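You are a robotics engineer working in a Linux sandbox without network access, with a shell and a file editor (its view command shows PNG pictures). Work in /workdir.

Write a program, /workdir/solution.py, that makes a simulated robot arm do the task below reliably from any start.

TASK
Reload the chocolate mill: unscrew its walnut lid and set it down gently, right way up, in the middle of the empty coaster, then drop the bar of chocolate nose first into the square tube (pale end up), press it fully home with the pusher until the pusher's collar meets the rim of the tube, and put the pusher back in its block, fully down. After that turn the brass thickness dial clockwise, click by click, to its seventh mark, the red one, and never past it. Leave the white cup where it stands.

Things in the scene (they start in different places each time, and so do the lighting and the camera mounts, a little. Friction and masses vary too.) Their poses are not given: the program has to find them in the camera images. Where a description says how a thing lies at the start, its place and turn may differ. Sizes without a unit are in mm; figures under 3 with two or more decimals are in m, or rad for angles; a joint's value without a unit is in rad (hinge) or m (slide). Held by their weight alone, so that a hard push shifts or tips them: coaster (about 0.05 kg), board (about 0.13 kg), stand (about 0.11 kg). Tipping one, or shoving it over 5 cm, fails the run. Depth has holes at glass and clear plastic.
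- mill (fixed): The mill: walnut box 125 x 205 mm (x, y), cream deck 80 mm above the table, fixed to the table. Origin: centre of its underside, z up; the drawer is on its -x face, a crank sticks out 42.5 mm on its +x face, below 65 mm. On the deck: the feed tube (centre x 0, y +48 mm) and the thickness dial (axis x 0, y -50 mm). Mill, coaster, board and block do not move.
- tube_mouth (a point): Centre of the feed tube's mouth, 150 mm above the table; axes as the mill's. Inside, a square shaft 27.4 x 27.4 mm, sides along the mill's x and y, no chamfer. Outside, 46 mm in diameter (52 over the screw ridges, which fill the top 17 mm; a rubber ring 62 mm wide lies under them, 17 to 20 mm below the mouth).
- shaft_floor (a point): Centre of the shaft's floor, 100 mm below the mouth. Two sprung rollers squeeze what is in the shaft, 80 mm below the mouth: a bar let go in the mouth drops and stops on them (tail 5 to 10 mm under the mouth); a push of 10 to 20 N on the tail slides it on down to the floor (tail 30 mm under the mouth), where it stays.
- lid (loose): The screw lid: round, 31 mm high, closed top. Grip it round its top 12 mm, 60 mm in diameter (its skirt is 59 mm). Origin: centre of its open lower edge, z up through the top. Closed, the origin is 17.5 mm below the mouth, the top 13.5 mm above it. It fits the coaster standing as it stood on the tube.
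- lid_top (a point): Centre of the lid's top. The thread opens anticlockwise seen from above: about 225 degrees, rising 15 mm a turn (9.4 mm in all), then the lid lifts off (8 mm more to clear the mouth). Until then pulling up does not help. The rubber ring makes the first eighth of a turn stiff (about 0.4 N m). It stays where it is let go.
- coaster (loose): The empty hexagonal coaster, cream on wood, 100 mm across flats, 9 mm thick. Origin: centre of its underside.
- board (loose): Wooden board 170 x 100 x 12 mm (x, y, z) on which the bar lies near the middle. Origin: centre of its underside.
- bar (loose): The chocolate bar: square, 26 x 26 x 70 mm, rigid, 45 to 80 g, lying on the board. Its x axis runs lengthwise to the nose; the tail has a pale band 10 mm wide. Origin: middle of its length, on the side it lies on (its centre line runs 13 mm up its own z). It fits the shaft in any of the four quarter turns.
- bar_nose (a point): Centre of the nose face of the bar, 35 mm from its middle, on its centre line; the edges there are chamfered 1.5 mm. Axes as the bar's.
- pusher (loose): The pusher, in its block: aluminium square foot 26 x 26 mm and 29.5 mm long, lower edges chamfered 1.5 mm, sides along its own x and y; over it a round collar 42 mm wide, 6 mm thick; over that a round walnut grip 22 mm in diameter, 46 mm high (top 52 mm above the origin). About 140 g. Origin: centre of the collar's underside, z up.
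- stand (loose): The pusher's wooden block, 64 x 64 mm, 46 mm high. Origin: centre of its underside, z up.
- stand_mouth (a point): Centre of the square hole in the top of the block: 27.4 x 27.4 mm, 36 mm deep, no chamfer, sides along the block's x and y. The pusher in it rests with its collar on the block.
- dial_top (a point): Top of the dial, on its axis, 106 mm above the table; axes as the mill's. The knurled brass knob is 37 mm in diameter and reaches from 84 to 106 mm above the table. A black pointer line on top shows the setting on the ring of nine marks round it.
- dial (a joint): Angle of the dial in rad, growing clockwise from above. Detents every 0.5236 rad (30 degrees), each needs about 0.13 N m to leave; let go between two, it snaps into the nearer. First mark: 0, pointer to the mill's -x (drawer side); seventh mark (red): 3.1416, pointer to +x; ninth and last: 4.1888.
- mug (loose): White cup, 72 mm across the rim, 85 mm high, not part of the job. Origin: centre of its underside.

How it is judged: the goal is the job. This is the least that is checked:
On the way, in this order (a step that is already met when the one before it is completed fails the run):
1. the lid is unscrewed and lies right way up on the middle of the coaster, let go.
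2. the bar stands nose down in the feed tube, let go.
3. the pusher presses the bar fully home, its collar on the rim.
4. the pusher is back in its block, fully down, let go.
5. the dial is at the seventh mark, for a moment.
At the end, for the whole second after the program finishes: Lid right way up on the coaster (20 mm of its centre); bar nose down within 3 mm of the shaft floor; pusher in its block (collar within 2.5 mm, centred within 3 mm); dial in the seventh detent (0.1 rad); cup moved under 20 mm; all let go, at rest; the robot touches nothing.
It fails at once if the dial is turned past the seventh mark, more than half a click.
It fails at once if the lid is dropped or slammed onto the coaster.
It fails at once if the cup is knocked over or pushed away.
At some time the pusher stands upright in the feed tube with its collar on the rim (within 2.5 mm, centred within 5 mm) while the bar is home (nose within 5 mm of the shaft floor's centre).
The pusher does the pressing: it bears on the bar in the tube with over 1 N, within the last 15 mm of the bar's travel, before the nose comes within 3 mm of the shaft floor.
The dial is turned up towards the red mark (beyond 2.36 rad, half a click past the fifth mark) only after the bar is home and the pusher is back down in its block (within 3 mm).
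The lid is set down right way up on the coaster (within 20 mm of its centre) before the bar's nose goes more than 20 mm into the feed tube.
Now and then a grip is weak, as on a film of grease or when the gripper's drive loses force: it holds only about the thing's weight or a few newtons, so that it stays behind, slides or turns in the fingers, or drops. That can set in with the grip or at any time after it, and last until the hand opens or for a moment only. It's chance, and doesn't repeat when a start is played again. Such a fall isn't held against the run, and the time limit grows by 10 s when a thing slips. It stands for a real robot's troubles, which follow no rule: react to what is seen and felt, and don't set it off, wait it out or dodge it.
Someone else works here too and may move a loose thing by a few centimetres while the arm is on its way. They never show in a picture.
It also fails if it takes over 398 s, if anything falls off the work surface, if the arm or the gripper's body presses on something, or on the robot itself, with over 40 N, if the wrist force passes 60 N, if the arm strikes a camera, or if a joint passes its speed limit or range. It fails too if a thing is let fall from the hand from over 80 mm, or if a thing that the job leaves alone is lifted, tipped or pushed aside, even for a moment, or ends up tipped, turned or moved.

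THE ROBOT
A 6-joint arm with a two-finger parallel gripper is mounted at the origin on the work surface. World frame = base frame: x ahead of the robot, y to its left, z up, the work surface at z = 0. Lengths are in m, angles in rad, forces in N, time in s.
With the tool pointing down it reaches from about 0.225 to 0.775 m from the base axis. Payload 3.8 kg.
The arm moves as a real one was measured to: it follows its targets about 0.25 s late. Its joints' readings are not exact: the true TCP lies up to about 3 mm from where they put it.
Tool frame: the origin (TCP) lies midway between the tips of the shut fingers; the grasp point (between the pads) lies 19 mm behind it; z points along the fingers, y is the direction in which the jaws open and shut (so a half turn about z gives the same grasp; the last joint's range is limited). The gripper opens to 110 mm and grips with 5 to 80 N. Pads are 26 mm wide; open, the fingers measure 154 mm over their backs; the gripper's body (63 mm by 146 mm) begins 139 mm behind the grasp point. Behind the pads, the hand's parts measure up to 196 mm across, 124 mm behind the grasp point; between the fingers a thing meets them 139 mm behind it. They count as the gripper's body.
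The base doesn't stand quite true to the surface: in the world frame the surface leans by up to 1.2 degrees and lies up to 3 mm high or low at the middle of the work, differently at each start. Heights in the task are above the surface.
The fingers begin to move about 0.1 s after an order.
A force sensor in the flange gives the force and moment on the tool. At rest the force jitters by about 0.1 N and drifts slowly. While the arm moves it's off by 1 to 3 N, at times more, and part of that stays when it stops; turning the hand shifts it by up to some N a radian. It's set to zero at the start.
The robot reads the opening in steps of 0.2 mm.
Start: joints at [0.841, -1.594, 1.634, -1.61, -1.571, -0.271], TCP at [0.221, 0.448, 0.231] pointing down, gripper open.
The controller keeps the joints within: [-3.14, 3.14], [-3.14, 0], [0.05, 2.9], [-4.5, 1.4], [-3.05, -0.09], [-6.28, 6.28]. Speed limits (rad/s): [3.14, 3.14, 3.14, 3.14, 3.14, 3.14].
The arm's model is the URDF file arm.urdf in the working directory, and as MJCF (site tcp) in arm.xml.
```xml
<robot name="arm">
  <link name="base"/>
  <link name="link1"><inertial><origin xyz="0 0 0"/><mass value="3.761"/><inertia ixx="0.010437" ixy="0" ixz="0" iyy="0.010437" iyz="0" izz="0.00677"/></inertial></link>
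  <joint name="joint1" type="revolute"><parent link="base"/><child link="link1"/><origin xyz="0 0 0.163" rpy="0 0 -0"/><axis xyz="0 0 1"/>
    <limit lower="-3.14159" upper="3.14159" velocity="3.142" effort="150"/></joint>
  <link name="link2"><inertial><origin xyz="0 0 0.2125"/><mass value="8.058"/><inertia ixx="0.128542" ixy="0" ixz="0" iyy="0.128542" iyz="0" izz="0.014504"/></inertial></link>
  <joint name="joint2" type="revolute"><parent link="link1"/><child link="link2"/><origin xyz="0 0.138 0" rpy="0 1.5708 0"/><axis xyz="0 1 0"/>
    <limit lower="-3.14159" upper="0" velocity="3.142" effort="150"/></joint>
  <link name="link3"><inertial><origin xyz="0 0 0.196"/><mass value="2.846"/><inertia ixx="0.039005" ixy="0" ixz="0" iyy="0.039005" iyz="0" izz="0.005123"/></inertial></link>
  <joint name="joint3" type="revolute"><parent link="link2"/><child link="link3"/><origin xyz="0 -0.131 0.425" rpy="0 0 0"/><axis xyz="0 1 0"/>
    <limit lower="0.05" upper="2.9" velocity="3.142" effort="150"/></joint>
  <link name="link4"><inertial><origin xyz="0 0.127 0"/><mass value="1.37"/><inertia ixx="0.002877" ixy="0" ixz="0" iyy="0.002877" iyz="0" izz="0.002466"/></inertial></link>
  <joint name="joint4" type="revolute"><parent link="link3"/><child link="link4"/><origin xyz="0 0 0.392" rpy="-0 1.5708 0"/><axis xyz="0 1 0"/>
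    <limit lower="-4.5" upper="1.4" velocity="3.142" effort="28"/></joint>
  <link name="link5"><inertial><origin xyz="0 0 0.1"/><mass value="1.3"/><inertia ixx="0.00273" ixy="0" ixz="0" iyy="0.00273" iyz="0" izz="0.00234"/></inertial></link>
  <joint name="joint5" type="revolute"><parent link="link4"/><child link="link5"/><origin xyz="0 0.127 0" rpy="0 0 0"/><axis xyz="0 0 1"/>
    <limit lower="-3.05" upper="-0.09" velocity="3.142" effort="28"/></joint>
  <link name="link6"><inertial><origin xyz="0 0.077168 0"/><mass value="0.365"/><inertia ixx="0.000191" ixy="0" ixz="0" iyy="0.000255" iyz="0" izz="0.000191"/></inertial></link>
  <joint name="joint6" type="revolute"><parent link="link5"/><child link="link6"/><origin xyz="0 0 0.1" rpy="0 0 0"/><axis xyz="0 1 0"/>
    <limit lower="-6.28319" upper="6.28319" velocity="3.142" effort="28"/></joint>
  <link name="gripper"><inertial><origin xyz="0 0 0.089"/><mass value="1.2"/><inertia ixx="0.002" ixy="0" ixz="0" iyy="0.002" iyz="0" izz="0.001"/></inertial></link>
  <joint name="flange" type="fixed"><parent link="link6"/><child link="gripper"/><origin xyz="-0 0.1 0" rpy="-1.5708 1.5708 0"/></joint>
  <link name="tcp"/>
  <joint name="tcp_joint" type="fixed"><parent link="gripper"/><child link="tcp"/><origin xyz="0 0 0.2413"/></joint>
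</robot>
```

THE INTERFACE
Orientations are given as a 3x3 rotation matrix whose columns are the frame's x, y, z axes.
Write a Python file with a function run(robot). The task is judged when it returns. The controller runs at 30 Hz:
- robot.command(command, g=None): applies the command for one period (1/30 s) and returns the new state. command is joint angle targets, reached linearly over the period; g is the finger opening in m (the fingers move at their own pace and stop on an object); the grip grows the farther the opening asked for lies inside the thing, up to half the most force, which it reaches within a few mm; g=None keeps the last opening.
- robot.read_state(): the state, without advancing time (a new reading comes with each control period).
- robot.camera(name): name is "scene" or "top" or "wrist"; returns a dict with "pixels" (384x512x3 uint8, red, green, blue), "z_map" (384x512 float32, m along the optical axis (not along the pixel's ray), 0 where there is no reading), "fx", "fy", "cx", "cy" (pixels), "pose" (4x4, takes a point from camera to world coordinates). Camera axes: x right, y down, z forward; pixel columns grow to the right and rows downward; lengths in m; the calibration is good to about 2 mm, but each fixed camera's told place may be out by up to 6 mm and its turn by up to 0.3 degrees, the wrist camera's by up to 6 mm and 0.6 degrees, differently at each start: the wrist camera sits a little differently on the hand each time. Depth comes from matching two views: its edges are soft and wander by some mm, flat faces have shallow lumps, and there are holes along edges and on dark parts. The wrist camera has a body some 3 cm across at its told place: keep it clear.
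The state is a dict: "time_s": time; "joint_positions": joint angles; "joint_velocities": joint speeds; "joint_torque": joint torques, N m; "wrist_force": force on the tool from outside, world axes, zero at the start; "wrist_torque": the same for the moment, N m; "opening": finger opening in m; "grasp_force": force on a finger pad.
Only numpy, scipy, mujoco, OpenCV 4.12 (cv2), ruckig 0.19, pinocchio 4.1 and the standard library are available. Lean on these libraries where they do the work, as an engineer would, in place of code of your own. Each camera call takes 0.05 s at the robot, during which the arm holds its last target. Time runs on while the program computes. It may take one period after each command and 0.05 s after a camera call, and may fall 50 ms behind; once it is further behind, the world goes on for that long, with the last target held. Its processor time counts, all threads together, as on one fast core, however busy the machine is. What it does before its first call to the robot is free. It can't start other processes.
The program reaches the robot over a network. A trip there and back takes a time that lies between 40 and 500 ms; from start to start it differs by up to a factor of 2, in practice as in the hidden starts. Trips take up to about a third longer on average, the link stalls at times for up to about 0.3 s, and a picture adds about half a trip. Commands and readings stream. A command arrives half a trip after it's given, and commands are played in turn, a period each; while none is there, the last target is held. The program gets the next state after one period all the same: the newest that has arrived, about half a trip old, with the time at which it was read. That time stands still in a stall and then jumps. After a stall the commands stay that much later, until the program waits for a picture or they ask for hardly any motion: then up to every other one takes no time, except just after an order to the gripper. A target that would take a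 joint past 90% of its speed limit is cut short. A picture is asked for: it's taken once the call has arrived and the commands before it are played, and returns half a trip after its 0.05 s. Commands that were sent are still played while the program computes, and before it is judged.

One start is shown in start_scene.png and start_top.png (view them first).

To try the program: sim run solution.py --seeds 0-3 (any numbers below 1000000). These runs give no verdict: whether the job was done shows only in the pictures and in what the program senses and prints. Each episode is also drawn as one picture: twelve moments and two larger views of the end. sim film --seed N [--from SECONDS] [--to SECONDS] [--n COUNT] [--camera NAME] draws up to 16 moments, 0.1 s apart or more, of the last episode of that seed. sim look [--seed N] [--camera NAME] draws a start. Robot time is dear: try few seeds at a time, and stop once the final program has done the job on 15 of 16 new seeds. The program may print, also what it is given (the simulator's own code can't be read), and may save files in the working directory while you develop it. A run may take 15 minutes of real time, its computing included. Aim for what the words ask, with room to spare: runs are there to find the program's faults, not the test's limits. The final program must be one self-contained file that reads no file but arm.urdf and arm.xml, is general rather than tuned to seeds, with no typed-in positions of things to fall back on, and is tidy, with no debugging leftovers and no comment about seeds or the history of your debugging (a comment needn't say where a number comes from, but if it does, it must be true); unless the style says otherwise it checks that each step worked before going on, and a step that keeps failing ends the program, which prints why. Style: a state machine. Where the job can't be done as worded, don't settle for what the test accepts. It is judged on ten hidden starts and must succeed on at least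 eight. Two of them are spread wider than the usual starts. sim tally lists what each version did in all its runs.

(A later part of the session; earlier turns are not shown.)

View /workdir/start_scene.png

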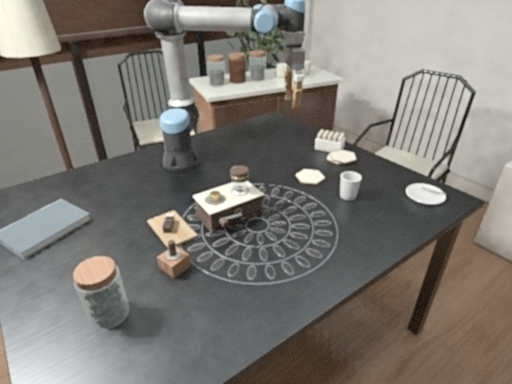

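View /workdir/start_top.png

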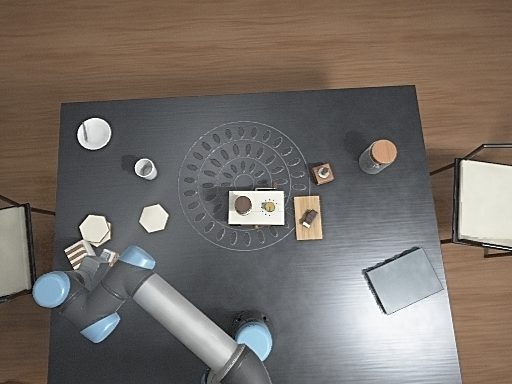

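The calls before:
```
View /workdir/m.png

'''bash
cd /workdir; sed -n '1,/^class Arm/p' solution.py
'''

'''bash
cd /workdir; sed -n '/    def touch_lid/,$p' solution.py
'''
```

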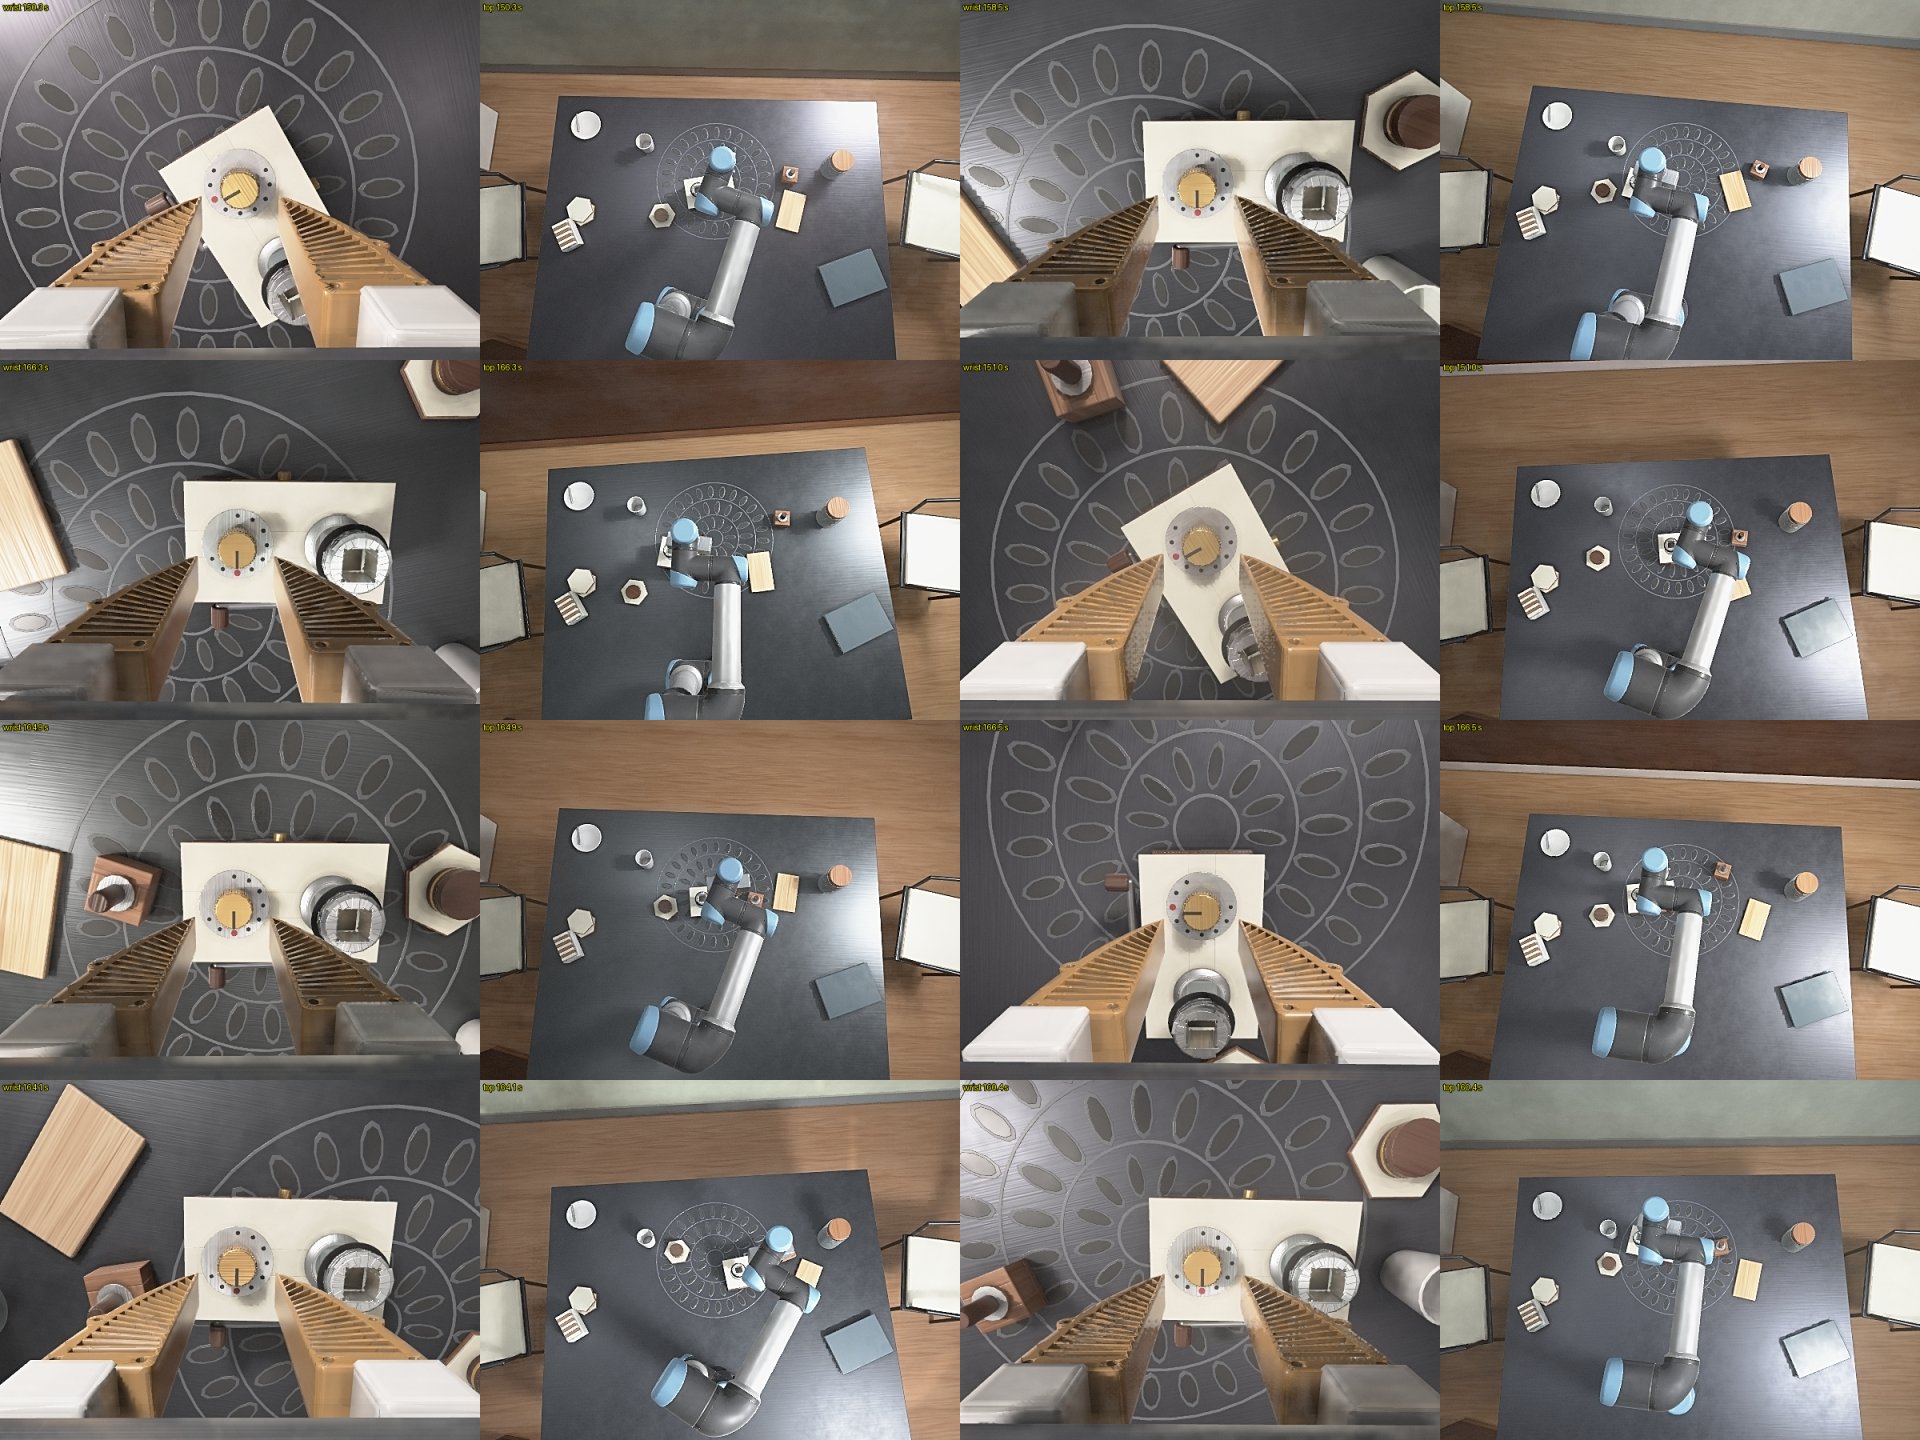

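```text
"""Reload the chocolate mill: lid off, bar in, press it home, pusher back, dial to red.

The job is a state machine (class Job). Each state looks before it acts, checks the outcome and
names the next state. Poses are 4x4 matrices in the table frame, the base frame levelled so that
the work surface is z = 0. Units are m, rad, N and s.
"""
from collections import Counter, deque, namedtuple
from itertools import product

import cv2
import mujoco
import numpy as np
import ruckig
from scipy.optimize import least_squares
from scipy.spatial.transform import Rotation

PERIOD = 1 / 30
UP = np.array([0.0, 0.0, 1.0])
QUARTERS = np.arange(4) * np.pi / 2
TWELFTHS = np.arange(12) * np.pi / 6
JOINT_LOW = np.array([-3.14, -3.14, 0.05, -4.5, -3.05, -6.28])
JOINT_HIGH = np.array([3.14, 0.0, 2.9, 1.4, -0.09, 6.28])
TRAVEL_Z = 0.225

DECK_HALF, DECK_Z = np.array([0.0625, 0.1025]), 0.080
MOUTH = np.array([0.0, 0.048, 0.150])
DIAL_TOP, DIAL_WIDTH = np.array([0.0, -0.050, 0.106]), 0.037
CLICK, RED_MARK = np.pi / 6, 6
LID_HEIGHT, LID_SHUT_TOP = 0.031, 0.1635
THREAD_TURN, THREAD_RISE = np.radians(225), 0.015 / (2 * np.pi)
COASTER_Z, BLOCK_HALF, BLOCK_Z = 0.009, 0.032, 0.046
BAR_HALF = np.array([0.035, 0.013, 0.013])
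FOOT_LENGTH, COLLAR_Z, PUSHER_TOP = 0.0295, 0.006, 0.052


class Setback(Exception):
    """A step did not work; `state` is where to take the job up again."""

    def __init__(self, why, state=None):
        super().__init__(why)
        self.state = state


# ---------------------------------------------------------------- geometry

def shift(x=0.0, y=0.0, z=0.0):
    pose = np.eye(4)
    pose[:3, 3] = x, y, z
    return pose


def twist(x):
    """Pose from a translation and a rotation vector."""
    pose = shift(*x[:3])
    pose[:3, :3] = cv2.Rodrigues(np.array(x[3:6], float))[0]
    return pose


def yawed(angle):
    return twist([0, 0, 0, 0, 0, angle])


def pitched(angle):
    return twist([0, 0, 0, 0, angle, 0])


def rolled(angle):
    return twist([0, 0, 0, angle, 0, 0])


def frame(origin, z_axis, x_hint=(1.0, 0.0, 0.0)):
    z = np.asarray(z_axis) / np.linalg.norm(z_axis)
    y = np.cross(z, x_hint)
    y /= np.linalg.norm(y)
    pose = shift(*origin)
    pose[:3, :3] = np.c_[np.cross(y, z), y, z]
    return pose


def hand(point=(0.0, 0.0, 0.0), yaw=0.0, tilt=0.0):
    """Tool pointing down with the camera on the `yaw` side, fingertips swung that way by `tilt`."""
    return shift(*point) @ yawed(yaw) @ pitched(np.pi - tilt)


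def raised(pose, height):
    return shift(z=height) @ pose


inv = np.linalg.inv


def apply(pose, points):
    return points @ pose[:3, :3].T + pose[:3, 3]


def heading(vector):
    return np.arctan2(vector[1], vector[0])


def wrap(angle):
    return (angle + np.pi) % (2 * np.pi) - np.pi


def lean(pose):
    """Angle between a pose's z axis and the vertical."""
    return np.arccos(np.clip(pose[2, 2], -1, 1))


def gap(a, b):
    """Distance and angle between two poses."""
    return (np.linalg.norm(a[:3, 3] - b[:3, 3]),
            Rotation.from_matrix(a[:3, :3].T @ b[:3, :3]).magnitude())


def flat_distance(points, centre):
    return np.linalg.norm(points[..., :2] - centre[:2], axis=-1)


def box(points, half, centre=(0.0, 0.0, 0.0)):
    """Signed distance to a box."""
    d = np.abs(points - centre) - half
    return np.linalg.norm(np.maximum(d, 0), axis=-1) + np.minimum(d.max(-1), 0)


def cylinder(points, radius, low, high, centre=np.zeros(2)):
    """Signed distance to an upright cylinder."""
    side = flat_distance(points, centre) - radius
    end = np.abs(points[..., 2] - (low + high) / 2) - (high - low) / 2
    return np.hypot(np.maximum(side, 0), np.maximum(end, 0)) + np.minimum(np.maximum(side, end), 0)


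def mill_distance(p):
    return np.minimum.reduce([
        box(p, (*DECK_HALF + 0.002, DECK_Z / 2), (0, 0, DECK_Z / 2)),
        cylinder(p, 0.031, DECK_Z, MOUTH[2], MOUTH),
        cylinder(p, 0.020, DECK_Z, DIAL_TOP[2], DIAL_TOP)])


def deck_distance(p):
    """Distance to the deck's top face alone: the walls under it are set in."""
    beyond = np.linalg.norm(np.maximum(np.abs(p[..., :2]) - DECK_HALF, 0), axis=-1)
    return np.copysign(np.hypot(p[..., 2] - DECK_Z, beyond), p[..., 2] - DECK_Z)


def block_distance(p):
    return box(p, (BLOCK_HALF, BLOCK_HALF, BLOCK_Z / 2), (0, 0, BLOCK_Z / 2))


def lid_distance(p):
    return np.maximum(cylinder(p, 0.030, 0, LID_HEIGHT), -cylinder(p, 0.027, -0.01, 0.018))


def bar_distance(p):
    """The bar's frame is at its centre, x towards the nose."""
    return box(p, BAR_HALF)


def pusher_distance(p):
    return np.minimum.reduce([
        box(p, (0.013, 0.013, FOOT_LENGTH / 2), (0, 0, -FOOT_LENGTH / 2)),
        cylinder(p, 0.021, 0, COLLAR_Z),
        cylinder(p, 0.011, 0, PUSHER_TOP)])


def hand_distance(p, opening):
    """Signed distance to the fingers, the gripper's body, the camera and the wrist, in the tool frame."""
    p = np.stack([p[..., 0], np.abs(p[..., 1]), p[..., 2]], -1)
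    return np.minimum.reduce([
        box(p, (0.013, 0.011, 0.030), (0, opening / 2 + 0.011, -0.030)),
        box(p, (0.016, 0.021, 0.045), (0, opening / 2 + 0.021, -0.100)),
        box(p, (0.035, 0.098, 0.060), (0, 0, -0.185)),
        box(p, (0.022, 0.022, 0.022), (-0.072, 0, -0.220)),
        cylinder(p, 0.05, -0.39, -0.24)])


def off_table(tool):
    """Whether a hand pose points downwards and keeps fingertips and camera off the table."""
    fingertips = tool[2, 3] - 0.013 * abs(tool[2, 0]) - 0.04 * abs(tool[2, 1])
    camera = apply(tool, np.array([-0.072, 0, -0.220]))[2]
    return tool[2, 2] < -0.3 and fingertips > 0.003 and camera > 0.045


def square_rim(half, z, count=24):
    """Points on the edge of a rectangular top face, and their outward normals."""
    along = np.linspace(-0.88, 0.88, count)[:, None]
    sides = np.array([[1, 0], [0, 1], [-1, 0], [0, -1]])
    points = np.vstack([(n + along * n[::-1]) * half for n in sides])
    return np.c_[points, np.full(len(points), z), np.repeat(sides, count, 0), np.zeros(len(points))]


def round_rim(radius, z, count=40):
    angle = np.linspace(0, 2 * np.pi, count, endpoint=False)
    normals = np.c_[np.cos(angle), np.sin(angle), np.zeros(count)]
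    return np.c_[normals * radius + z * UP, normals]


# distance: signed distance function; rim: visible edges; width: where gripped; hull: outermost points
Shape = namedtuple("Shape", "name distance rim width hull", defaults=(None, None))
NO_RIM = np.zeros((0, 6))
MILL = Shape("mill", deck_distance, square_rim(DECK_HALF, DECK_Z))
BLOCK = Shape("block", block_distance, square_rim(BLOCK_HALF, BLOCK_Z))
LID = Shape("lid", lid_distance, NO_RIM, 0.060,
            np.vstack([round_rim(0.030, 0), round_rim(0.030, LID_HEIGHT)])[:, :3])
BAR = Shape("bar", bar_distance, NO_RIM, 0.026, np.array(list(product((-1, 1), repeat=3))) * BAR_HALF)
PUSHER = Shape("pusher", pusher_distance,
               np.vstack([round_rim(0.021, COLLAR_Z), round_rim(0.011, PUSHER_TOP, 24)]), 0.022,
               np.vstack([square_rim(0.013, -FOOT_LENGTH, 2), round_rim(0.021, 0),
                          round_rim(0.011, PUSHER_TOP)])[:, :3])


def underside(shape, pose):
    return apply(pose, shape.hull)[:, 2].min()


# ---------------------------------------------------------------- vision

class View:
    """One picture, with its points in the table frame."""

    def __init__(self, shot, pose, tool=None, opening=0.0):
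        self.rgb = shot["pixels"].astype(np.float32)
        self.grey = self.rgb.mean(2)
        self.depth = shot["z_map"]
        self.focal = np.array([shot["fx"], shot["fy"]])
        self.centre = np.array([shot["cx"], shot["cy"]])
        self.pose, self.tool = pose, tool
        rows, cols = np.indices(self.depth.shape)
        rays = np.dstack([(np.dstack([cols, rows]) - self.centre) / self.focal, np.ones(rows.shape)])
        self.points = apply(pose, rays * self.depth[..., None])
        self.height = self.points[..., 2]
        self.valid = self.depth > 0
        if tool is not None:
            near = self.valid & (self.depth < 0.26)
            self.valid[near] = hand_distance(apply(inv(tool), self.points[near]), opening) > 0.002

    def project(self, points):
        """Pixel positions and depths of points."""
        local = apply(inv(self.pose), points)
        return local[:, :2] / local[:, 2:] * self.focal + self.centre, local[:, 2]

    @staticmethod
    def sample(image, pixels, mode=cv2.INTER_LINEAR):
        return cv2.remap(image, pixels.astype(np.float32), None, mode)

    def around(self, centre, radius):
        return self.valid & (flat_distance(self.points, centre) < radius)

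    def blobs(self, mask, least):
        """Masks of the connected patches of at least `least` pixels."""
        cleaned = cv2.medianBlur(mask.astype(np.uint8), 3)
        count, labels, stats, _ = cv2.connectedComponentsWithStats(cleaned)
        return [(labels == i) & mask for i in range(1, count) if stats[i, cv2.CC_STAT_AREA] >= least]


def thin(points, most):
    return points[::len(points) // most + 1]


def fit_plane(points, start, tolerance):
    """Frame on the plane that grows from the points marked `start`, and that plane's points."""
    inside = start
    for _ in range(6):
        centre = points[inside].mean(0)
        normal = np.linalg.eigh(np.cov(points[inside].T))[1][:, 0]
        normal *= np.sign(normal[2])
        inside = np.abs((points - centre) @ normal) < tolerance
    return frame(centre, normal), inside


def fit_rectangle(points):
    """Centre, length, width and lengthwise heading of the points' outline seen from above."""
    centre, size, angle = cv2.minAreaRect((points[:, :2] * 1000).astype(np.float32))
    angle = np.radians(angle) + (np.pi / 2 if size[1] > size[0] else 0)
    return np.r_[np.array(centre) / 1000, 0], max(size) / 1000, min(size) / 1000, angle


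def top_face(points):
    """Frame (x lengthwise), length, width and member mask of the highest flat face."""
    plane, inside = fit_plane(points, points[:, 2] > np.percentile(points[:, 2], 90) - 0.004, 0.0018)
    centre, length, width, angle = fit_rectangle(apply(inv(plane), points[inside]))
    return plane @ shift(*centre) @ yawed(angle), length, width, inside


class Evidence:
    """The colour edges and depth points of a view that belong to a shape near a given pose."""

    def __init__(self, view, shape, pose, reach, points=None):
        self.view, self.shape = view, shape
        if points is None:
            points = thin(view.points[view.around(pose[:3, 3], 0.125)], 12000)
            points = points[np.abs(shape.distance(apply(inv(pose), points))) < 0.001 * reach]
        self.points = apply(inv(view.pose), thin(points, 300))
        self.rim, self.pixels, self.across = np.zeros((0, 3)), np.zeros((0, 2)), np.zeros((0, 2))
        if len(shape.rim):
            self.find_edges(pose, reach)

    def find_edges(self, pose, reach):
        view, rim = self.view, self.shape.rim
        points, normals = apply(pose, rim[:, :3]), rim[:, 3:] @ pose[:3, :3].T
        pixels, _ = view.project(points)
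        along = view.project(points + 0.001 * np.cross(pose[:3, 2], normals))[0] - pixels
        across = along[:, ::-1] * (1, -1) / np.linalg.norm(along, axis=1, keepdims=True)
        pixels_per_mm = ((view.project(points + 0.001 * normals)[0] - pixels) * across).sum(1, keepdims=True)
        across *= np.sign(pixels_per_mm)
        steps = np.arange(-reach - 1, reach + 1.01, 0.25)
        profile = view.sample(view.rgb, pixels[:, None] + across[:, None] * steps[:, None])
        if self.shape is MILL:
            # The deck is the palest thing about: its edge is the first marked fall in brightness.
            slope = (profile[:, :-4] - profile[:, 4:]).mean(2)
            crest = (slope >= np.roll(slope, -1, 1)) & (slope > 0.45 * slope.max(1, keepdims=True))
            index, usable = crest.argmax(1), True
        else:
            # Where the side under an edge shows, the edge is easily confused with its foot.
            slope = np.linalg.norm(profile[:, :-4] - profile[:, 4:], axis=2)
            sight = view.pose[:3, 3] - points
            index, usable = slope.argmax(1), (normals * sight).sum(1) < 0.1 * np.linalg.norm(sight, axis=1)
        peak = slope[np.arange(len(slope)), index]
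        weight = np.maximum(slope - peak[:, None] / 2, 0) * (np.abs(np.arange(slope.shape[1]) - index[:, None]) < 5)
        offset = weight @ steps[2:-2] / (weight.sum(1) + 1e-9)

        inner, inner_depth = view.project(points - normals * 0.001 * (reach + 2) / np.abs(pixels_per_mm))
        seen = np.abs(view.sample(view.depth, inner[None], cv2.INTER_NEAREST)[0] - inner_depth) < 0.012
        framed = ((pixels > reach + 2) & (pixels < np.array(view.depth.shape[::-1]) - reach - 3)).all(1)
        keep = seen & usable & framed & (peak > 15)
        self.rim, self.across = rim[keep, :3], across[keep]
        self.pixels = (pixels + across * offset[:, None])[keep]

    def errors(self, pose, camera):
        """Edge and depth errors, each in units of its expected scatter."""
        to_camera = inv(camera) @ pose
        local = apply(to_camera, self.rim)
        pixels = local[:, :2] / local[:, 2:] * self.view.focal + self.view.centre
        return (((pixels - self.pixels) * self.across).sum(1) / 0.5,
                self.shape.distance(apply(inv(to_camera), self.points)) / 0.001)

    def residuals(self, pose, camera):
        errors = np.concatenate(self.errors(pose, camera))
        return np.sign(errors) * np.sqrt(np.log1p(errors ** 2))


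def refine(view, shape, prior, spread, reaches=(4, 2), points=None):
    """Fit a shape's pose to a view. `spread` is the prior's doubt along and about its own axes."""
    spread, x = np.asarray(spread), np.zeros(6)
    for reach in reaches:
        evidence = Evidence(view, shape, prior @ twist(x * spread), reach, points)
        x = least_squares(lambda x: np.r_[evidence.residuals(prior @ twist(x * spread), view.pose), x],
                          x, max_nfev=25, ftol=1e-5).x
    return prior @ twist(x * spread), evidence


def fit_mount(sightings):
    """From (pose, evidence) of one thing in several views: its pose, the camera's offset, the misfit."""
    spread = np.array([0.01, 0.01, 0.01, 0.02, 0.02, 0.02, 0.004, 0.004, 0.004, 0.01, 0.01, 0.01])

    def unpack(x):
        return sightings[0][0] @ twist((x * spread)[:6]), twist((x * spread)[6:])

    def errors(x):
        pose, mount = unpack(x)
        return [seen.errors(pose, seen.view.pose @ mount) for _, seen in sightings]

    def residuals(x):
        return np.concatenate([x] + [part for parts in errors(x) for part in parts])

    x = least_squares(residuals, np.zeros(12), loss="soft_l1", max_nfev=15).x
    x = least_squares(residuals, x, loss="cauchy", max_nfev=15).x
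    return *unpack(x), np.max([np.median(np.abs(edges)) for edges, _ in errors(x)])


def good_edges(evidence, pose):
    return int((np.abs(evidence.errors(pose, evidence.view.pose)[0]) < 2).sum())


def match(shape, pose, points):
    """Share of the points that lie on the shape."""
    return np.mean(np.abs(shape.distance(apply(inv(pose), points))) < 0.002)


def best_fit(view, shape, starts, spread, points):
    """The pose that explains the points best, of those reached from several first guesses."""
    bare, few = shape._replace(rim=NO_RIM), thin(points, 120)
    fits = [refine(view, bare, start, spread, (0,), few)[0] for start in starts]
    return max(fits, key=lambda pose: match(shape, pose, points))


def level_top_view(shot):
    """The table frame as the top camera sees it, and the picture in that frame."""
    view = View(shot, shot["pose"])
    points = thin(view.points[view.valid & (np.abs(view.height) < 0.04)], 15000)
    plane, inside = fit_plane(points, np.ones(len(points), bool), 0.008)
    plane, _ = fit_plane(points, inside, 0.004)
    table = frame(plane[:3, 2] * (plane[:3, 2] @ plane[:3, 3]), plane[:3, 2])
    return table, View(shot, inv(table) @ shot["pose"])


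def best_blob(view, mask, size, peak):
    """Pose of the patch most like a rectangle of `size` whose highest part stands `peak` high."""
    best, least = None, 1.0
    for blob in view.blobs(mask, 30):
        centre, length, width, angle = fit_rectangle(view.points[blob])
        if np.hypot(*centre[:2]) > 0.9:
            continue
        within = cv2.fillConvexPoly(np.zeros(mask.shape, np.uint8),
                                    cv2.convexHull(cv2.findNonZero(blob.astype(np.uint8))), 1) > 0
        top = np.sort(cv2.medianBlur(view.height.astype(np.float32), 3)[within & view.valid])[-8]
        misfit = max(abs(length - size[0]) / (0.012 + 0.1 * size[0]),
                     abs(width - size[1]) / (0.012 + 0.1 * size[1]),
                     abs(top - peak) / (0.008 + 0.15 * peak))
        if misfit < least:
            best, least = shift(*centre) @ yawed(angle), misfit
    return best


def find_mill(view):
    pose = best_blob(view, view.valid & (np.abs(view.height - DECK_Z) < 0.008),
                     2 * DECK_HALF[::-1], LID_SHUT_TOP)
    if pose is None:
        return None
    lid = view.points[view.around(pose[:3, 3], 0.1) & (np.abs(view.height - LID_SHUT_TOP) < 0.015)]
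    tube_side = np.sign(np.median(apply(inv(pose), lid)[:, 0]))
    return pose @ yawed(-tube_side * np.pi / 2)


def find_coaster(view):
    """The single coaster: pale, and lower than the stack of spare ones."""
    low = view.valid & (view.height > 0.0) & (view.height < 0.018)
    best, least = None, 1.0
    for share in (0.45, 0.7):
        dark, bright = np.percentile(view.grey[view.valid & (np.abs(view.height) < 0.1)], (30, 99.5))
        for blob in view.blobs(low & (view.grey > dark + share * (bright - dark)), 200):
            points = view.points[blob]
            centre, length, width, _ = fit_rectangle(points)
            misfit = max(abs(length - 0.110) / 0.018, abs(width - 0.098) / 0.015,
                         abs(np.median(points[:, 2]) - COASTER_Z) / 0.005)
            if misfit < least:
                best, least = shift(*centre), misfit
    return best


def find_things(view):
    smooth = cv2.medianBlur(view.height.astype(np.float32), 3)
    return {"mill": find_mill(view),
            "coaster": find_coaster(view),
            "block": best_blob(view, view.valid & (smooth > 0.035), (0.066, 0.066), BLOCK_Z + PUSHER_TOP),
            "bar": best_blob(view, view.valid & (smooth > 0.028), (0.070, 0.026), 0.040)}


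def read_dial(view, mill):
    """Angle of the pointer, clockwise from the first mark; None if it does not show."""
    angles = np.radians(np.arange(0, 360, 2))
    spokes = np.linspace(0.005, 0.014, 10)[:, None, None] * np.c_[-np.cos(angles), np.sin(angles), 0 * angles]
    pixels, _ = view.project(apply(mill, spokes.reshape(-1, 3) + DIAL_TOP))
    shade = view.sample(view.grey, pixels.reshape(10, -1, 2)).mean(0)
    darkness = np.median(shade) - shade
    if darkness.max() < 0.25 * np.median(shade):
        return None
    weight = np.maximum(darkness - darkness.max() / 2, 0)
    weight *= np.abs(wrap(angles - angles[darkness.argmax()])) < 0.4
    return wrap(np.angle(weight @ np.exp(1j * angles)) - 2.0) + 2.0


# ---------------------------------------------------------------- the arm

class Arm:
```

```text
    def touch_lid(self):
        """Touch the lid's top: views from above cannot tell how far the camera is from the fingertips."""
        arm = self.arm
        arm.opening = 0.0
        top = self.poses["lid"] @ hand((0, 0, LID_HEIGHT))
        arm.move(raised(top, 0.009))
        arm.pause(1.0)
        touched = arm.feel([(-0.018, 0.004, 3.0)], arm.tare())
        error = arm.target[2, 3] + 0.0005 - top[2, 3]
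        self.lift(0.012)
        print("   touch", touched, round(error * 1000, 1), round(top[2, 3] * 1000, 1))  # DEBUG
        if not touched or error > 0.008:
            raise Setback("the lid's top was not felt near where it is seen")
        arm.mount_error = inv(arm.told_mount) @ shift(z=-error) @ arm.told_mount @ arm.mount_error
        arm.from_base = raised(arm.from_base, -error)
        return self.unscrew_lid

    # ------------------------------------------------------------ the lid

    def locate_lid(self, view, near):
        """The lid upright, upside down, or on its side (which way round is then still open)."""
        for patch in self.loose_patches(view, LID, near):
            points = view.points[patch]
            face, length, width, inside = top_face(points)
            if 0.054 < width <= length < 0.068:
                closed = (flat_distance(points[inside], face[:3, 3]) < 0.015).sum() > 0.1 * inside.sum()
                return face @ (shift(z=-LID_HEIGHT) if closed else rolled(np.pi))
            if 0.054 < fit_rectangle(points)[1] < 0.075 and face[2, 3] > 0.05:
                starts = [shift(*face[:3, 3] - 0.029 * UP) @ yawed(yaw) @ pitched(np.pi / 2) @ shift(z=-LID_HEIGHT / 2)
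                          for yaw in TWELFTHS[:6]]
                pose = best_fit(view, LID, starts, self.ANY_WAY, points)
                print("   lid on side", match(LID, pose, points), lean(pose))  # DEBUG
                if match(LID, pose, points) > 0.8:
                    return pose
        return None

    def find_lid(self):
        lid = self.search(LID, self.locate_lid)
        upright = lean(lid) < 0.06
        if upright and flat_distance(lid[:3, 3], apply(self.mill, MOUTH)) < 0.004 and lid[2, 3] > DECK_Z:
            return self.unscrew_lid
        if upright and flat_distance(lid[:3, 3], self.coaster[:3, 3]) < 0.05:
            if not (self.sight_coaster(self.view) or self.sight_coaster(self.look_down(self.coaster[:3, 3]))):
                raise Setback("the coaster does not show round the lid")
            print("   lid", np.round((lid - self.coaster)[:3, 3] * 1000, 1), lean(lid))  # DEBUG
            if flat_distance(lid[:3, 3], self.coaster[:3, 3]) < 0.008:
                return self.find_bar
        if abs(lid[2, 2]) < 0.7:
            if lid[:3, 2] @ lid[:3, 3] > 0:
                lid = lid @ shift(z=LID_HEIGHT) @ rolled(np.pi)
            view = self.look_down(lid[:3, 3] + 0.1 * lid[:3, 2])
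            local = apply(inv(lid), view.points[view.around(lid[:3, 3], 0.06)])
            closed = ((np.hypot(*local[:, :2].T) < 0.018) & (np.abs(local[:, 2] - LID_HEIGHT) < 0.004)).sum() > 60
            self.poses["lid"] = lid if closed else lid @ shift(z=LID_HEIGHT) @ rolled(np.pi)
        return self.grip_lid

    def grip_lid(self):
        lid = self.poses["lid"]
        turns = [lid @ yawed(yaw) for yaw in TWELFTHS]
        if lid[2, 2] > 0.7:
            options = self.nearest_first([(turn @ hand((0, 0, LID_HEIGHT - 0.018)), turn) for turn in turns])
        elif lid[2, 2] > -0.7:
            turn = frame(lid[:3, 3], lid[:3, 2], UP)
            options = [(turn @ hand((0, 0, 0.022), 0, np.radians(tilt) - lean(lid)) @ shift(z=0.008), turn)
                       for tilt in (45, 35, 55)]
        else:
            options = self.nearest_first([(turn @ hand((0, 0, 0.010), 0, np.radians(-110)) @ shift(z=0.012), turn)
                                          for turn in turns])
        option = self.choose(options, 0.08, self.obstacles(LID))
        if option is None:
            raise Setback("there is no way to grip the lid as it lies", self.find_lid)
        self.go(raised(option[0], 0.045))
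        self.confirm(LID, lid)
        self.take(LID, *option)
        self.try_hold(0.012)
        return self.place_lid if lid[2, 2] > -0.7 else self.tip_lid

    def tip_lid(self):
        """Turn an overturned lid as far as the wrist allows and stand it on its rim, to fall upright."""
        place = self.poses["lid"]
        seats = [shift(*place[:2, 3]) @ yawed(yaw) @ pitched(np.radians(-44)) for yaw in TWELFTHS]
        seats = [raised(seat, underside(LID, place) - underside(LID, seat)) for seat in seats]
        self.lay_down(self.choose_seat(seats, 0.08, support=0.045))
        return self.find_lid

    def unscrew_lid(self):
        arm = self.arm
        base = self.poses["lid"][2, 3]
        lid = self.mill @ shift(*MOUTH[:2], base)
        grasp = lid @ hand((0, 0, LID_HEIGHT - 0.019))
        arm.opening = 0.085
        self.go(raised(grasp, 0.031), wrist=1.5)
        arm.set_opening(0.085)
        self.take(LID, grasp, lid)
        zero = arm.force
        turned = np.clip((base + LID_HEIGHT - LID_SHUT_TOP - 0.001) / THREAD_RISE, 0, THREAD_TURN)
        path = [arm.q]
        for angle in np.linspace(0, THREAD_TURN - turned + 0.45, 30)[1:]:
            path.append(arm.ik(lid @ shift(z=angle * THREAD_RISE) @ yawed(angle) @ inv(lid) @ grasp, path[-1]))
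        if not arm.follow(np.array(path), 0, 1, 1.1, lambda: arm.weak or abs(arm.force[2] - zero[2]) > 20):
            self.lose("is held weakly" if arm.weak else "binds on its thread")
        arm.pause(0.8)
        self.try_hold(0.004)
        return self.place_lid

    def coaster_seat(self):
        option = self.choose_seat([self.coaster @ shift(z=COASTER_Z) @ yawed(yaw) for yaw in TWELFTHS], 0.09, 0.04)
        if option is None:
            raise Setback("there is no room for the hand over the coaster")
        return option

    def place_lid(self):
        lookout = self.coaster_seat()[0] @ shift(0.065)
        lookout[2, 3] = self.skyline(lookout[:3, 3], self.coaster[:3, 3]) + 0.025
        self.go(lookout)
        self.check_hold()
        if not self.sight_coaster(self.view):
            self.overview()
            self.coaster = next((pose for pose in [find_coaster(self.top)] if pose is not None), self.coaster)
            raise Setback("the coaster is not where it was")
        _, seat = self.coaster_seat()
        self.hover(seat, 0.022)
        for points in self.coaster_points(self.view)[:1]:
            if np.percentile(flat_distance(points, seat[:3, 3]), 98) > 0.064:
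                raise Setback("the coaster has been moved")
        self.set_down(seat)
        return self.find_lid

    # ------------------------------------------------------------ the bar

    def locate_bar(self, view, near):
        """The bar lying on a side, or standing on an end."""
        for patch in self.loose_patches(view, BAR, near):
            points = view.points[patch]
            face, length, width, inside = top_face(points)
            red, green, _ = view.rgb[patch][inside].T
            if not 0.021 < width < 0.032:
                continue
            if length < 0.033 and face[2, 3] > 0.06:
                pale = np.median(green) > 0.88 * np.median(red) and np.median(green) > 120
                return face @ shift(z=-BAR_HALF[0]) @ pitched(np.pi / 2 if pale else -np.pi / 2)
            if 0.063 < length < 0.078:
                along = apply(inv(face), points[inside])[:, 0]
                ahead, behind = (np.median(green[sign * along > length / 2 - 0.009]) for sign in (1, -1))
                return face @ shift(z=-BAR_HALF[2]) @ yawed(np.pi if ahead > behind else 0)
        return None

    def find_bar(self):
        if flat_distance(self.poses["bar"][:3, 3], apply(self.mill, MOUTH)) < 0.03:
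            self.lift(0.05)
            depth, pale = self.tail_depth(self.look_down(apply(self.mill, MOUTH)))
            if -0.003 < depth < 0.035:
                self.poses["bar"] = self.mill @ shift(*MOUTH - (depth + BAR_HALF[0]) * UP) @ pitched(np.pi / 2)
                if not pale and depth < 0.015:
                    raise Setback("the bar is in the shaft with its pale end down")
                return self.find_pusher
        bar = self.search(BAR, self.locate_bar)
        if self.bar_home is None:
            self.bar_home = bar[:3, 3] - BAR_HALF[2] * UP
        return self.grip_bar

    @staticmethod
    def bar_grasps(bar, tilts):
        """(tool pose, bar pose) with the hand leaning towards the tail by one of the tilts, in degrees."""
        sides = [bar @ rolled(roll) for roll in QUARTERS]
        return [(side @ hand((-0.008 * np.sign(tilt), 0, 0.001), 0, np.radians(tilt)), side)
                for tilt in tilts for side in sides]

    def grip_bar(self):
        """Grip the bar so that it can go nose down; failing that, so that it can be laid better."""
        obstacles = self.obstacles(BAR)
        makeshift = sorted(self.bar_grasps(self.poses["bar"], (0, -20, -45)), key=lambda grasp: grasp[0][2, 2])
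        fitting = self.bar_grasps(self.poses["bar"], (45, 38, 31, 25))
        for grasps, opening in ((fitting, 0.055), (fitting, 0.038), (makeshift, 0.038)):
            option = self.choose(grasps, opening, obstacles)
            if option:
                break
        else:
            raise Setback("there is no room to grip the bar", self.find_bar)
        tool, bar = option
        print("   bar", np.round(bar[:3, 3], 3), np.degrees(heading(bar[:3, 0])).round(), np.degrees(np.pi - lean(tool)).round())  # DEBUG
        self.arm.opening = opening
        self.go(raised(tool, 0.035 + 0.025 * abs(bar[2, 0])))
        seen = self.locate_bar(self.look(), bar[:3, 3])
        if seen is not None: print("   bar seen", np.round((inv(bar) @ seen)[:3, 3] * 1000, 1), seen[:3, 0] @ bar[:3, 0])  # DEBUG
        if seen is None or gap(seen, bar)[0] > 0.006 or abs(seen[:3, 0] @ bar[:3, 0]) < 0.995:
            raise Setback("the bar has been moved", self.find_bar)
        correction = shift(*(seen - bar)[:3, 3])
        self.take(BAR, correction @ tool, correction @ bar)
        self.try_hold(0.012)
        return self.insert_bar

    def free_length(self):
        """How much of the held bar can go into the shaft before the fingertips near the rim."""
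        tips = apply(inv(self.in_hand), np.array([[0.013, 0, 0], [-0.013, 0, 0]]))
        return BAR_HALF[0] - tips[:, 0].max() - 0.007

    def insert_bar(self):
        seats = [self.mill @ shift(*MOUTH + BAR_HALF[0] * UP) @ yawed(yaw) @ pitched(np.pi / 2) for yaw in QUARTERS]
        option = self.choose_seat(seats, 0.05, support=0.16)
        if option is None or self.free_length() < 0.012:
            raise Setback("the bar cannot go in with this grip", self.relay_bar)
        _, seat = option
        self.hover(seat, 0.025)
        seat = self.sight_mill(self.view) @ inv(self.mill) @ seat
        self.slide_in(seat, 0.0, [(-min(self.free_length(), 0.024), 0.008, 8.0)])
        self.let_go()
        return self.find_bar

    def relay_bar(self):
        """Put the bar back on the board, turned so that it can be gripped well."""
        obstacles = self.obstacles_beyond(self.bar_home, 0.06)
        lying = [shift(*self.bar_home + BAR_HALF[2] * UP) @ yawed(yaw) for yaw in TWELFTHS]
        lying = [bar for bar in lying if self.choose(self.bar_grasps(bar, (45,)), 0.07, obstacles)]
        standing = [shift(*self.bar_home + BAR_HALF[0] * UP) @ yawed(yaw) @ pitched(np.pi / 2) for yaw in TWELFTHS]
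        self.lay_down((lying and self.choose_seat(lying, 0.05)) or self.choose_seat(standing, 0.05))
        return self.find_bar

    # ------------------------------------------------------------ the pusher

    def locate_pusher(self, view, near):
        """The pusher standing in the block or the tube, or else however it has fallen."""
        if flat_distance(near, self.block[:3, 3]) < 0.08:
            self.sight_block(view)
        for points in self.loose_points(view, PUSHER, near):
            centre, length, _, angle = fit_rectangle(points)
            top = np.percentile(points[:, 2], 98)
            socket = self.socket_at(centre, 0.015)
            if socket is not None:
                guess = socket.copy()
                guess[:3, 3] = points[points[:, 2] > top - 0.003].mean(0) - PUSHER_TOP * socket[:3, 2]
                pose = refine(view, PUSHER, guess, (0.002, 0.002, 0.002, 0.003, 0.003, 1e-6), (3, 2))[0]
                print("   pusher", np.round((inv(socket) @ pose)[:3, 3] * 1000, 1), len(points), match(PUSHER, pose, points))  # DEBUG
                if match(PUSHER, pose, points) > 0.75:
                    return pose
            if length > 0.095:
                continue
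            middle = shift(*centre[:2], top - 0.024)
            starts = [middle @ yawed(angle + end) @ pitched(pitch) @ shift(z=-0.011) @ yawed(roll)
                      for end in (0, np.pi) for pitch in (1.3, 1.75) for roll in (0, np.pi / 4)]
            starts.append(shift(*points[points[:, 2] > top - 0.003].mean(0) - PUSHER_TOP * UP))
            pose = best_fit(view, PUSHER, starts, self.ANY_WAY, points)
            pose = refine(view, PUSHER._replace(rim=NO_RIM), pose, self.ANY_WAY, (0,), points)[0]
            print("   fallen pusher", match(PUSHER, pose, points), np.round(pose[:3, 3], 3), np.degrees(lean(pose)), pose[2, :3])  # DEBUG
            if match(PUSHER, pose, points) > 0.8 and length > 0.03 + 0.035 * np.sin(lean(pose)):
                return pose
        return None

    def socket_at(self, point, within):
        """The mouth of the block or the tube, if the point is over one."""
        mouths = (self.block @ shift(z=BLOCK_Z), self.mill @ shift(*MOUTH))
        return next((mouth for mouth in mouths if flat_distance(point, mouth[:3, 3]) < within), None)

    def sight_foot(self, pusher):
        """Look under the collar of a pusher that stands free, for the way its foot is turned."""
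        slanted = [(hand(pusher[:3, 3] + 0.075 * UP, yaw, np.radians(50)),) for yaw in TWELFTHS]
        option = self.choose(self.nearest_first(slanted), 0.08, self.obstacles(PUSHER))
        if option is None:
            raise Setback("there is no room to look at the pusher's foot")
        self.go(option[0])
        view = self.look()
        local = apply(inv(pusher), view.points[view.around(pusher[:3, 3], 0.04)])
        foot = local[cylinder(local, 0.020, 0.003 - FOOT_LENGTH, -0.003) < 0]
        if len(foot) < 50:
            raise Setback("the pusher's foot does not show")
        yaws = np.radians(np.arange(0, 90, 0.5))
        misfits = [np.minimum(np.abs(pusher_distance(apply(yawed(-yaw), foot))), 0.003).mean() for yaw in yaws]
        print("   foot", len(foot), min(misfits), np.degrees(heading((pusher @ yawed(yaws[np.argmin(misfits)]))[:3, 0])) % 90)  # DEBUG
        return pusher @ yawed(yaws[np.argmin(misfits)])

    def find_pusher(self):
        pusher = self.search(PUSHER, self.locate_pusher)
        offset = (inv(self.block) @ pusher)[:3, 3] - BLOCK_Z * UP
        if self.pressed and np.hypot(*offset[:2]) < 0.0025 and abs(offset[2]) < 0.0018:
            return self.check_home
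        socket = self.socket_at(pusher[:3, 3], 0.003)
        seated = socket is not None and pusher[2, 3] < socket[2, 3] + FOOT_LENGTH - 0.003
        if seated:
            self.poses["pusher"] = frame(pusher[:3, 3], pusher[:3, 2], socket[:3, 0])
        elif lean(pusher) < 0.5:
            self.poses["pusher"] = self.sight_foot(pusher)
        return self.grip_pusher

    @staticmethod
    def lying_grasps(pusher, tilts):
        """(tool pose, pusher pose) with level jaws and the hand leaning over the grip's end."""
        level = frame(pusher[:3, 3], pusher[:3, 2], UP)
        return [(level @ hand((0, 0, 0.022), 0, np.radians(tilt) - lean(pusher)) @ shift(z=0.003), pusher)
                for tilt in tilts]

    def grip_pusher(self):
        """Upright, it is gripped just above the collar, so that a weak grip can still press."""
        pusher = self.poses["pusher"]
        if lean(pusher) < 0.5:
            turns = [pusher @ yawed(yaw) for yaw in QUARTERS]
            options = self.nearest_first([(turn @ hand((0, 0, COLLAR_Z + 0.003)), turn) for turn in turns])
        else:
            options = self.lying_grasps(pusher, (55, 45, 35, 0, -20))
        support = 0.05 if lean(pusher) < 0.5 else 0.0
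        option = self.choose(options, 0.045, self.obstacles_beyond(pusher[:3, 3], support, PUSHER))
        if option is None:
            raise Setback("there is no room to grip the pusher", self.find_pusher)
        tool, pusher = option
        self.arm.opening = 0.045
        self.go(raised(tool, 0.056))
        points = self.confirm(PUSHER, pusher)
        if lean(pusher) > 0.5:
            seen = refine(self.view, PUSHER._replace(rim=NO_RIM), pusher, np.divide(self.ANY_WAY, 10), (0,), points)[0]
            tool, pusher = shift(*(seen - pusher)[:3, 3]) @ tool, seen
        self.take(PUSHER, tool, pusher)
        return self.lift_pusher

    def lift_pusher(self):
        self.try_hold(0.012)
        self.lift(0.03, 0.06)
        if self.in_hand[2, 2] > -np.cos(np.radians(70)):
            return self.relay_pusher
        return self.return_pusher if self.pressed else self.press_bar

    def relay_pusher(self):
        """Lay a pusher that is gripped crosswise on the board, turned so that it can be gripped well."""
        tool = self.arm.target
        seats = [shift(*self.bar_home) @ yawed(yaw) @ shift(*-tool[:3, 3]) @ tool @ self.in_hand for yaw in TWELFTHS]
        seats = [raised(seat, self.bar_home[2] - underside(PUSHER, seat)) for seat in seats]
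        obstacles = self.obstacles_beyond(self.bar_home, 0.06)
        seats = [seat for seat in seats if self.choose(self.lying_grasps(seat, (55,)), 0.08, obstacles)]
        self.lay_down(seats and self.choose_seat(seats, 0.045))
        return self.find_pusher

    def press_bar(self):
        arm = self.arm
        option = self.choose_seat([self.mill @ shift(*MOUTH) @ yawed(yaw) for yaw in QUARTERS], 0.045, support=0.16)
        if option is None:
            raise Setback("the pusher cannot go in with this grip", self.return_pusher)
        _, seat = option
        self.hover(seat, FOOT_LENGTH + 0.025)
        seat = self.sight_mill(self.view) @ inv(self.mill) @ seat
        zero, _ = self.slide_in(seat, FOOT_LENGTH, [(FOOT_LENGTH - 0.005, 0.004, 12.0), (0.001, 0.006, 27.0)])
        sliding = np.clip((arm.force - zero)[2], 0, 20)
        landed = arm.feel([(-0.015, 0.002, sliding + 10)], zero, True)
        print("   pressed", landed, np.round(arm.force - zero, 1), self.height_over(seat))  # DEBUG
        self.check_hold()
        left = self.height_over(seat)
        print("   left", left, np.round(arm.force - zero, 1))  # DEBUG
        if left > 0.0012:
            self.lose(f"stopped with its collar {left * 1000:.1f} mm above the rim")
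        self.pressed = True
        return self.lift_pusher

    def return_pusher(self):
        option = self.choose_seat([self.block @ shift(z=BLOCK_Z) @ yawed(yaw) for yaw in QUARTERS], 0.045)
        if option is None:
            crosswise = self.in_hand[2, 2] > -0.9
            raise Setback("there is no room for the hand over the block", self.relay_pusher if crosswise else None)
        tool, seat = option
        before = self.block
        self.hover(seat, FOOT_LENGTH + 0.025)
        if not self.sight_block(self.view):
            self.go(raised(tool, 0.12) @ shift(0.065))
            self.sight_block(self.look())
            raise Setback("the block is not where it was")
        if gap(before, self.block)[0] > 0.005:
            raise Setback("the block has been moved")
        self.slide_in(self.block @ inv(before) @ seat, FOOT_LENGTH, [(0.003, 0.009, 8.0), (-0.006, 0.002, 4.0)])
        self.let_go()
        return self.find_pusher

    def check_home(self):
        depth, _ = self.tail_depth(self.look_down(apply(self.mill, MOUTH)))
        if depth < 0.0275:
            self.pressed = False
            raise Setback("the bar is not fully home", self.find_pusher)
        return self.turn_dial

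    # ------------------------------------------------------------ the dial

    def dial_mark(self):
        """The mark, counted from 0, at which the last picture shows the pointer."""
        angle = read_dial(self.view, self.mill)
        print("   dial", angle / CLICK)  # DEBUG
        mark = None if angle is None else round(angle / CLICK)
        if mark is None or abs(angle - mark * CLICK) > 0.17 or not 0 <= mark <= RED_MARK:
            self.look_down(apply(self.mill, DIAL_TOP))
            raise Setback("the dial's pointer is not seen at a mark up to the red one")
        return mark

    def turn_dial(self):
        """Turn click by click; the last click is measured out from a fresh look at the pointer."""
        arm, clicks = self.arm, RED_MARK - self.dial_mark()
        axis = self.mill @ shift(*DIAL_TOP)
        grasp = axis @ hand((0, 0, -0.016))

        def turn_to(angle):
            arm.move(axis @ yawed(-angle) @ inv(axis) @ grasp, spin=1.0)
            arm.pause(0.2)

        arm.opening = DIAL_WIDTH + 0.018
        self.go(raised(grasp, 0.03), wrist=-1.0)
        arm.move(grasp, 0.07)
        arm.settle()
        if clicks and arm.grip(DIAL_WIDTH):
            for click in range(1, clicks):
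                turn_to(click * CLICK)
            angle = read_dial(self.look(), self.mill)
            print("   dial before last", angle / CLICK)  # DEBUG
            if angle is not None:
                turn_to((clicks - 1) * CLICK + np.clip(RED_MARK * CLICK - angle, 0, 1.2 * CLICK))
                arm.settle()
        arm.set_opening(DIAL_WIDTH + 0.018)
        self.lift(0.08)
        self.look()
        return self.check_dial

    def check_dial(self):
        if self.dial_mark() != RED_MARK:
            raise Setback("the dial is short of the red mark", self.turn_dial)
        return None


def run(robot):
    cv2.setNumThreads(1)
    Job(robot).run()
```

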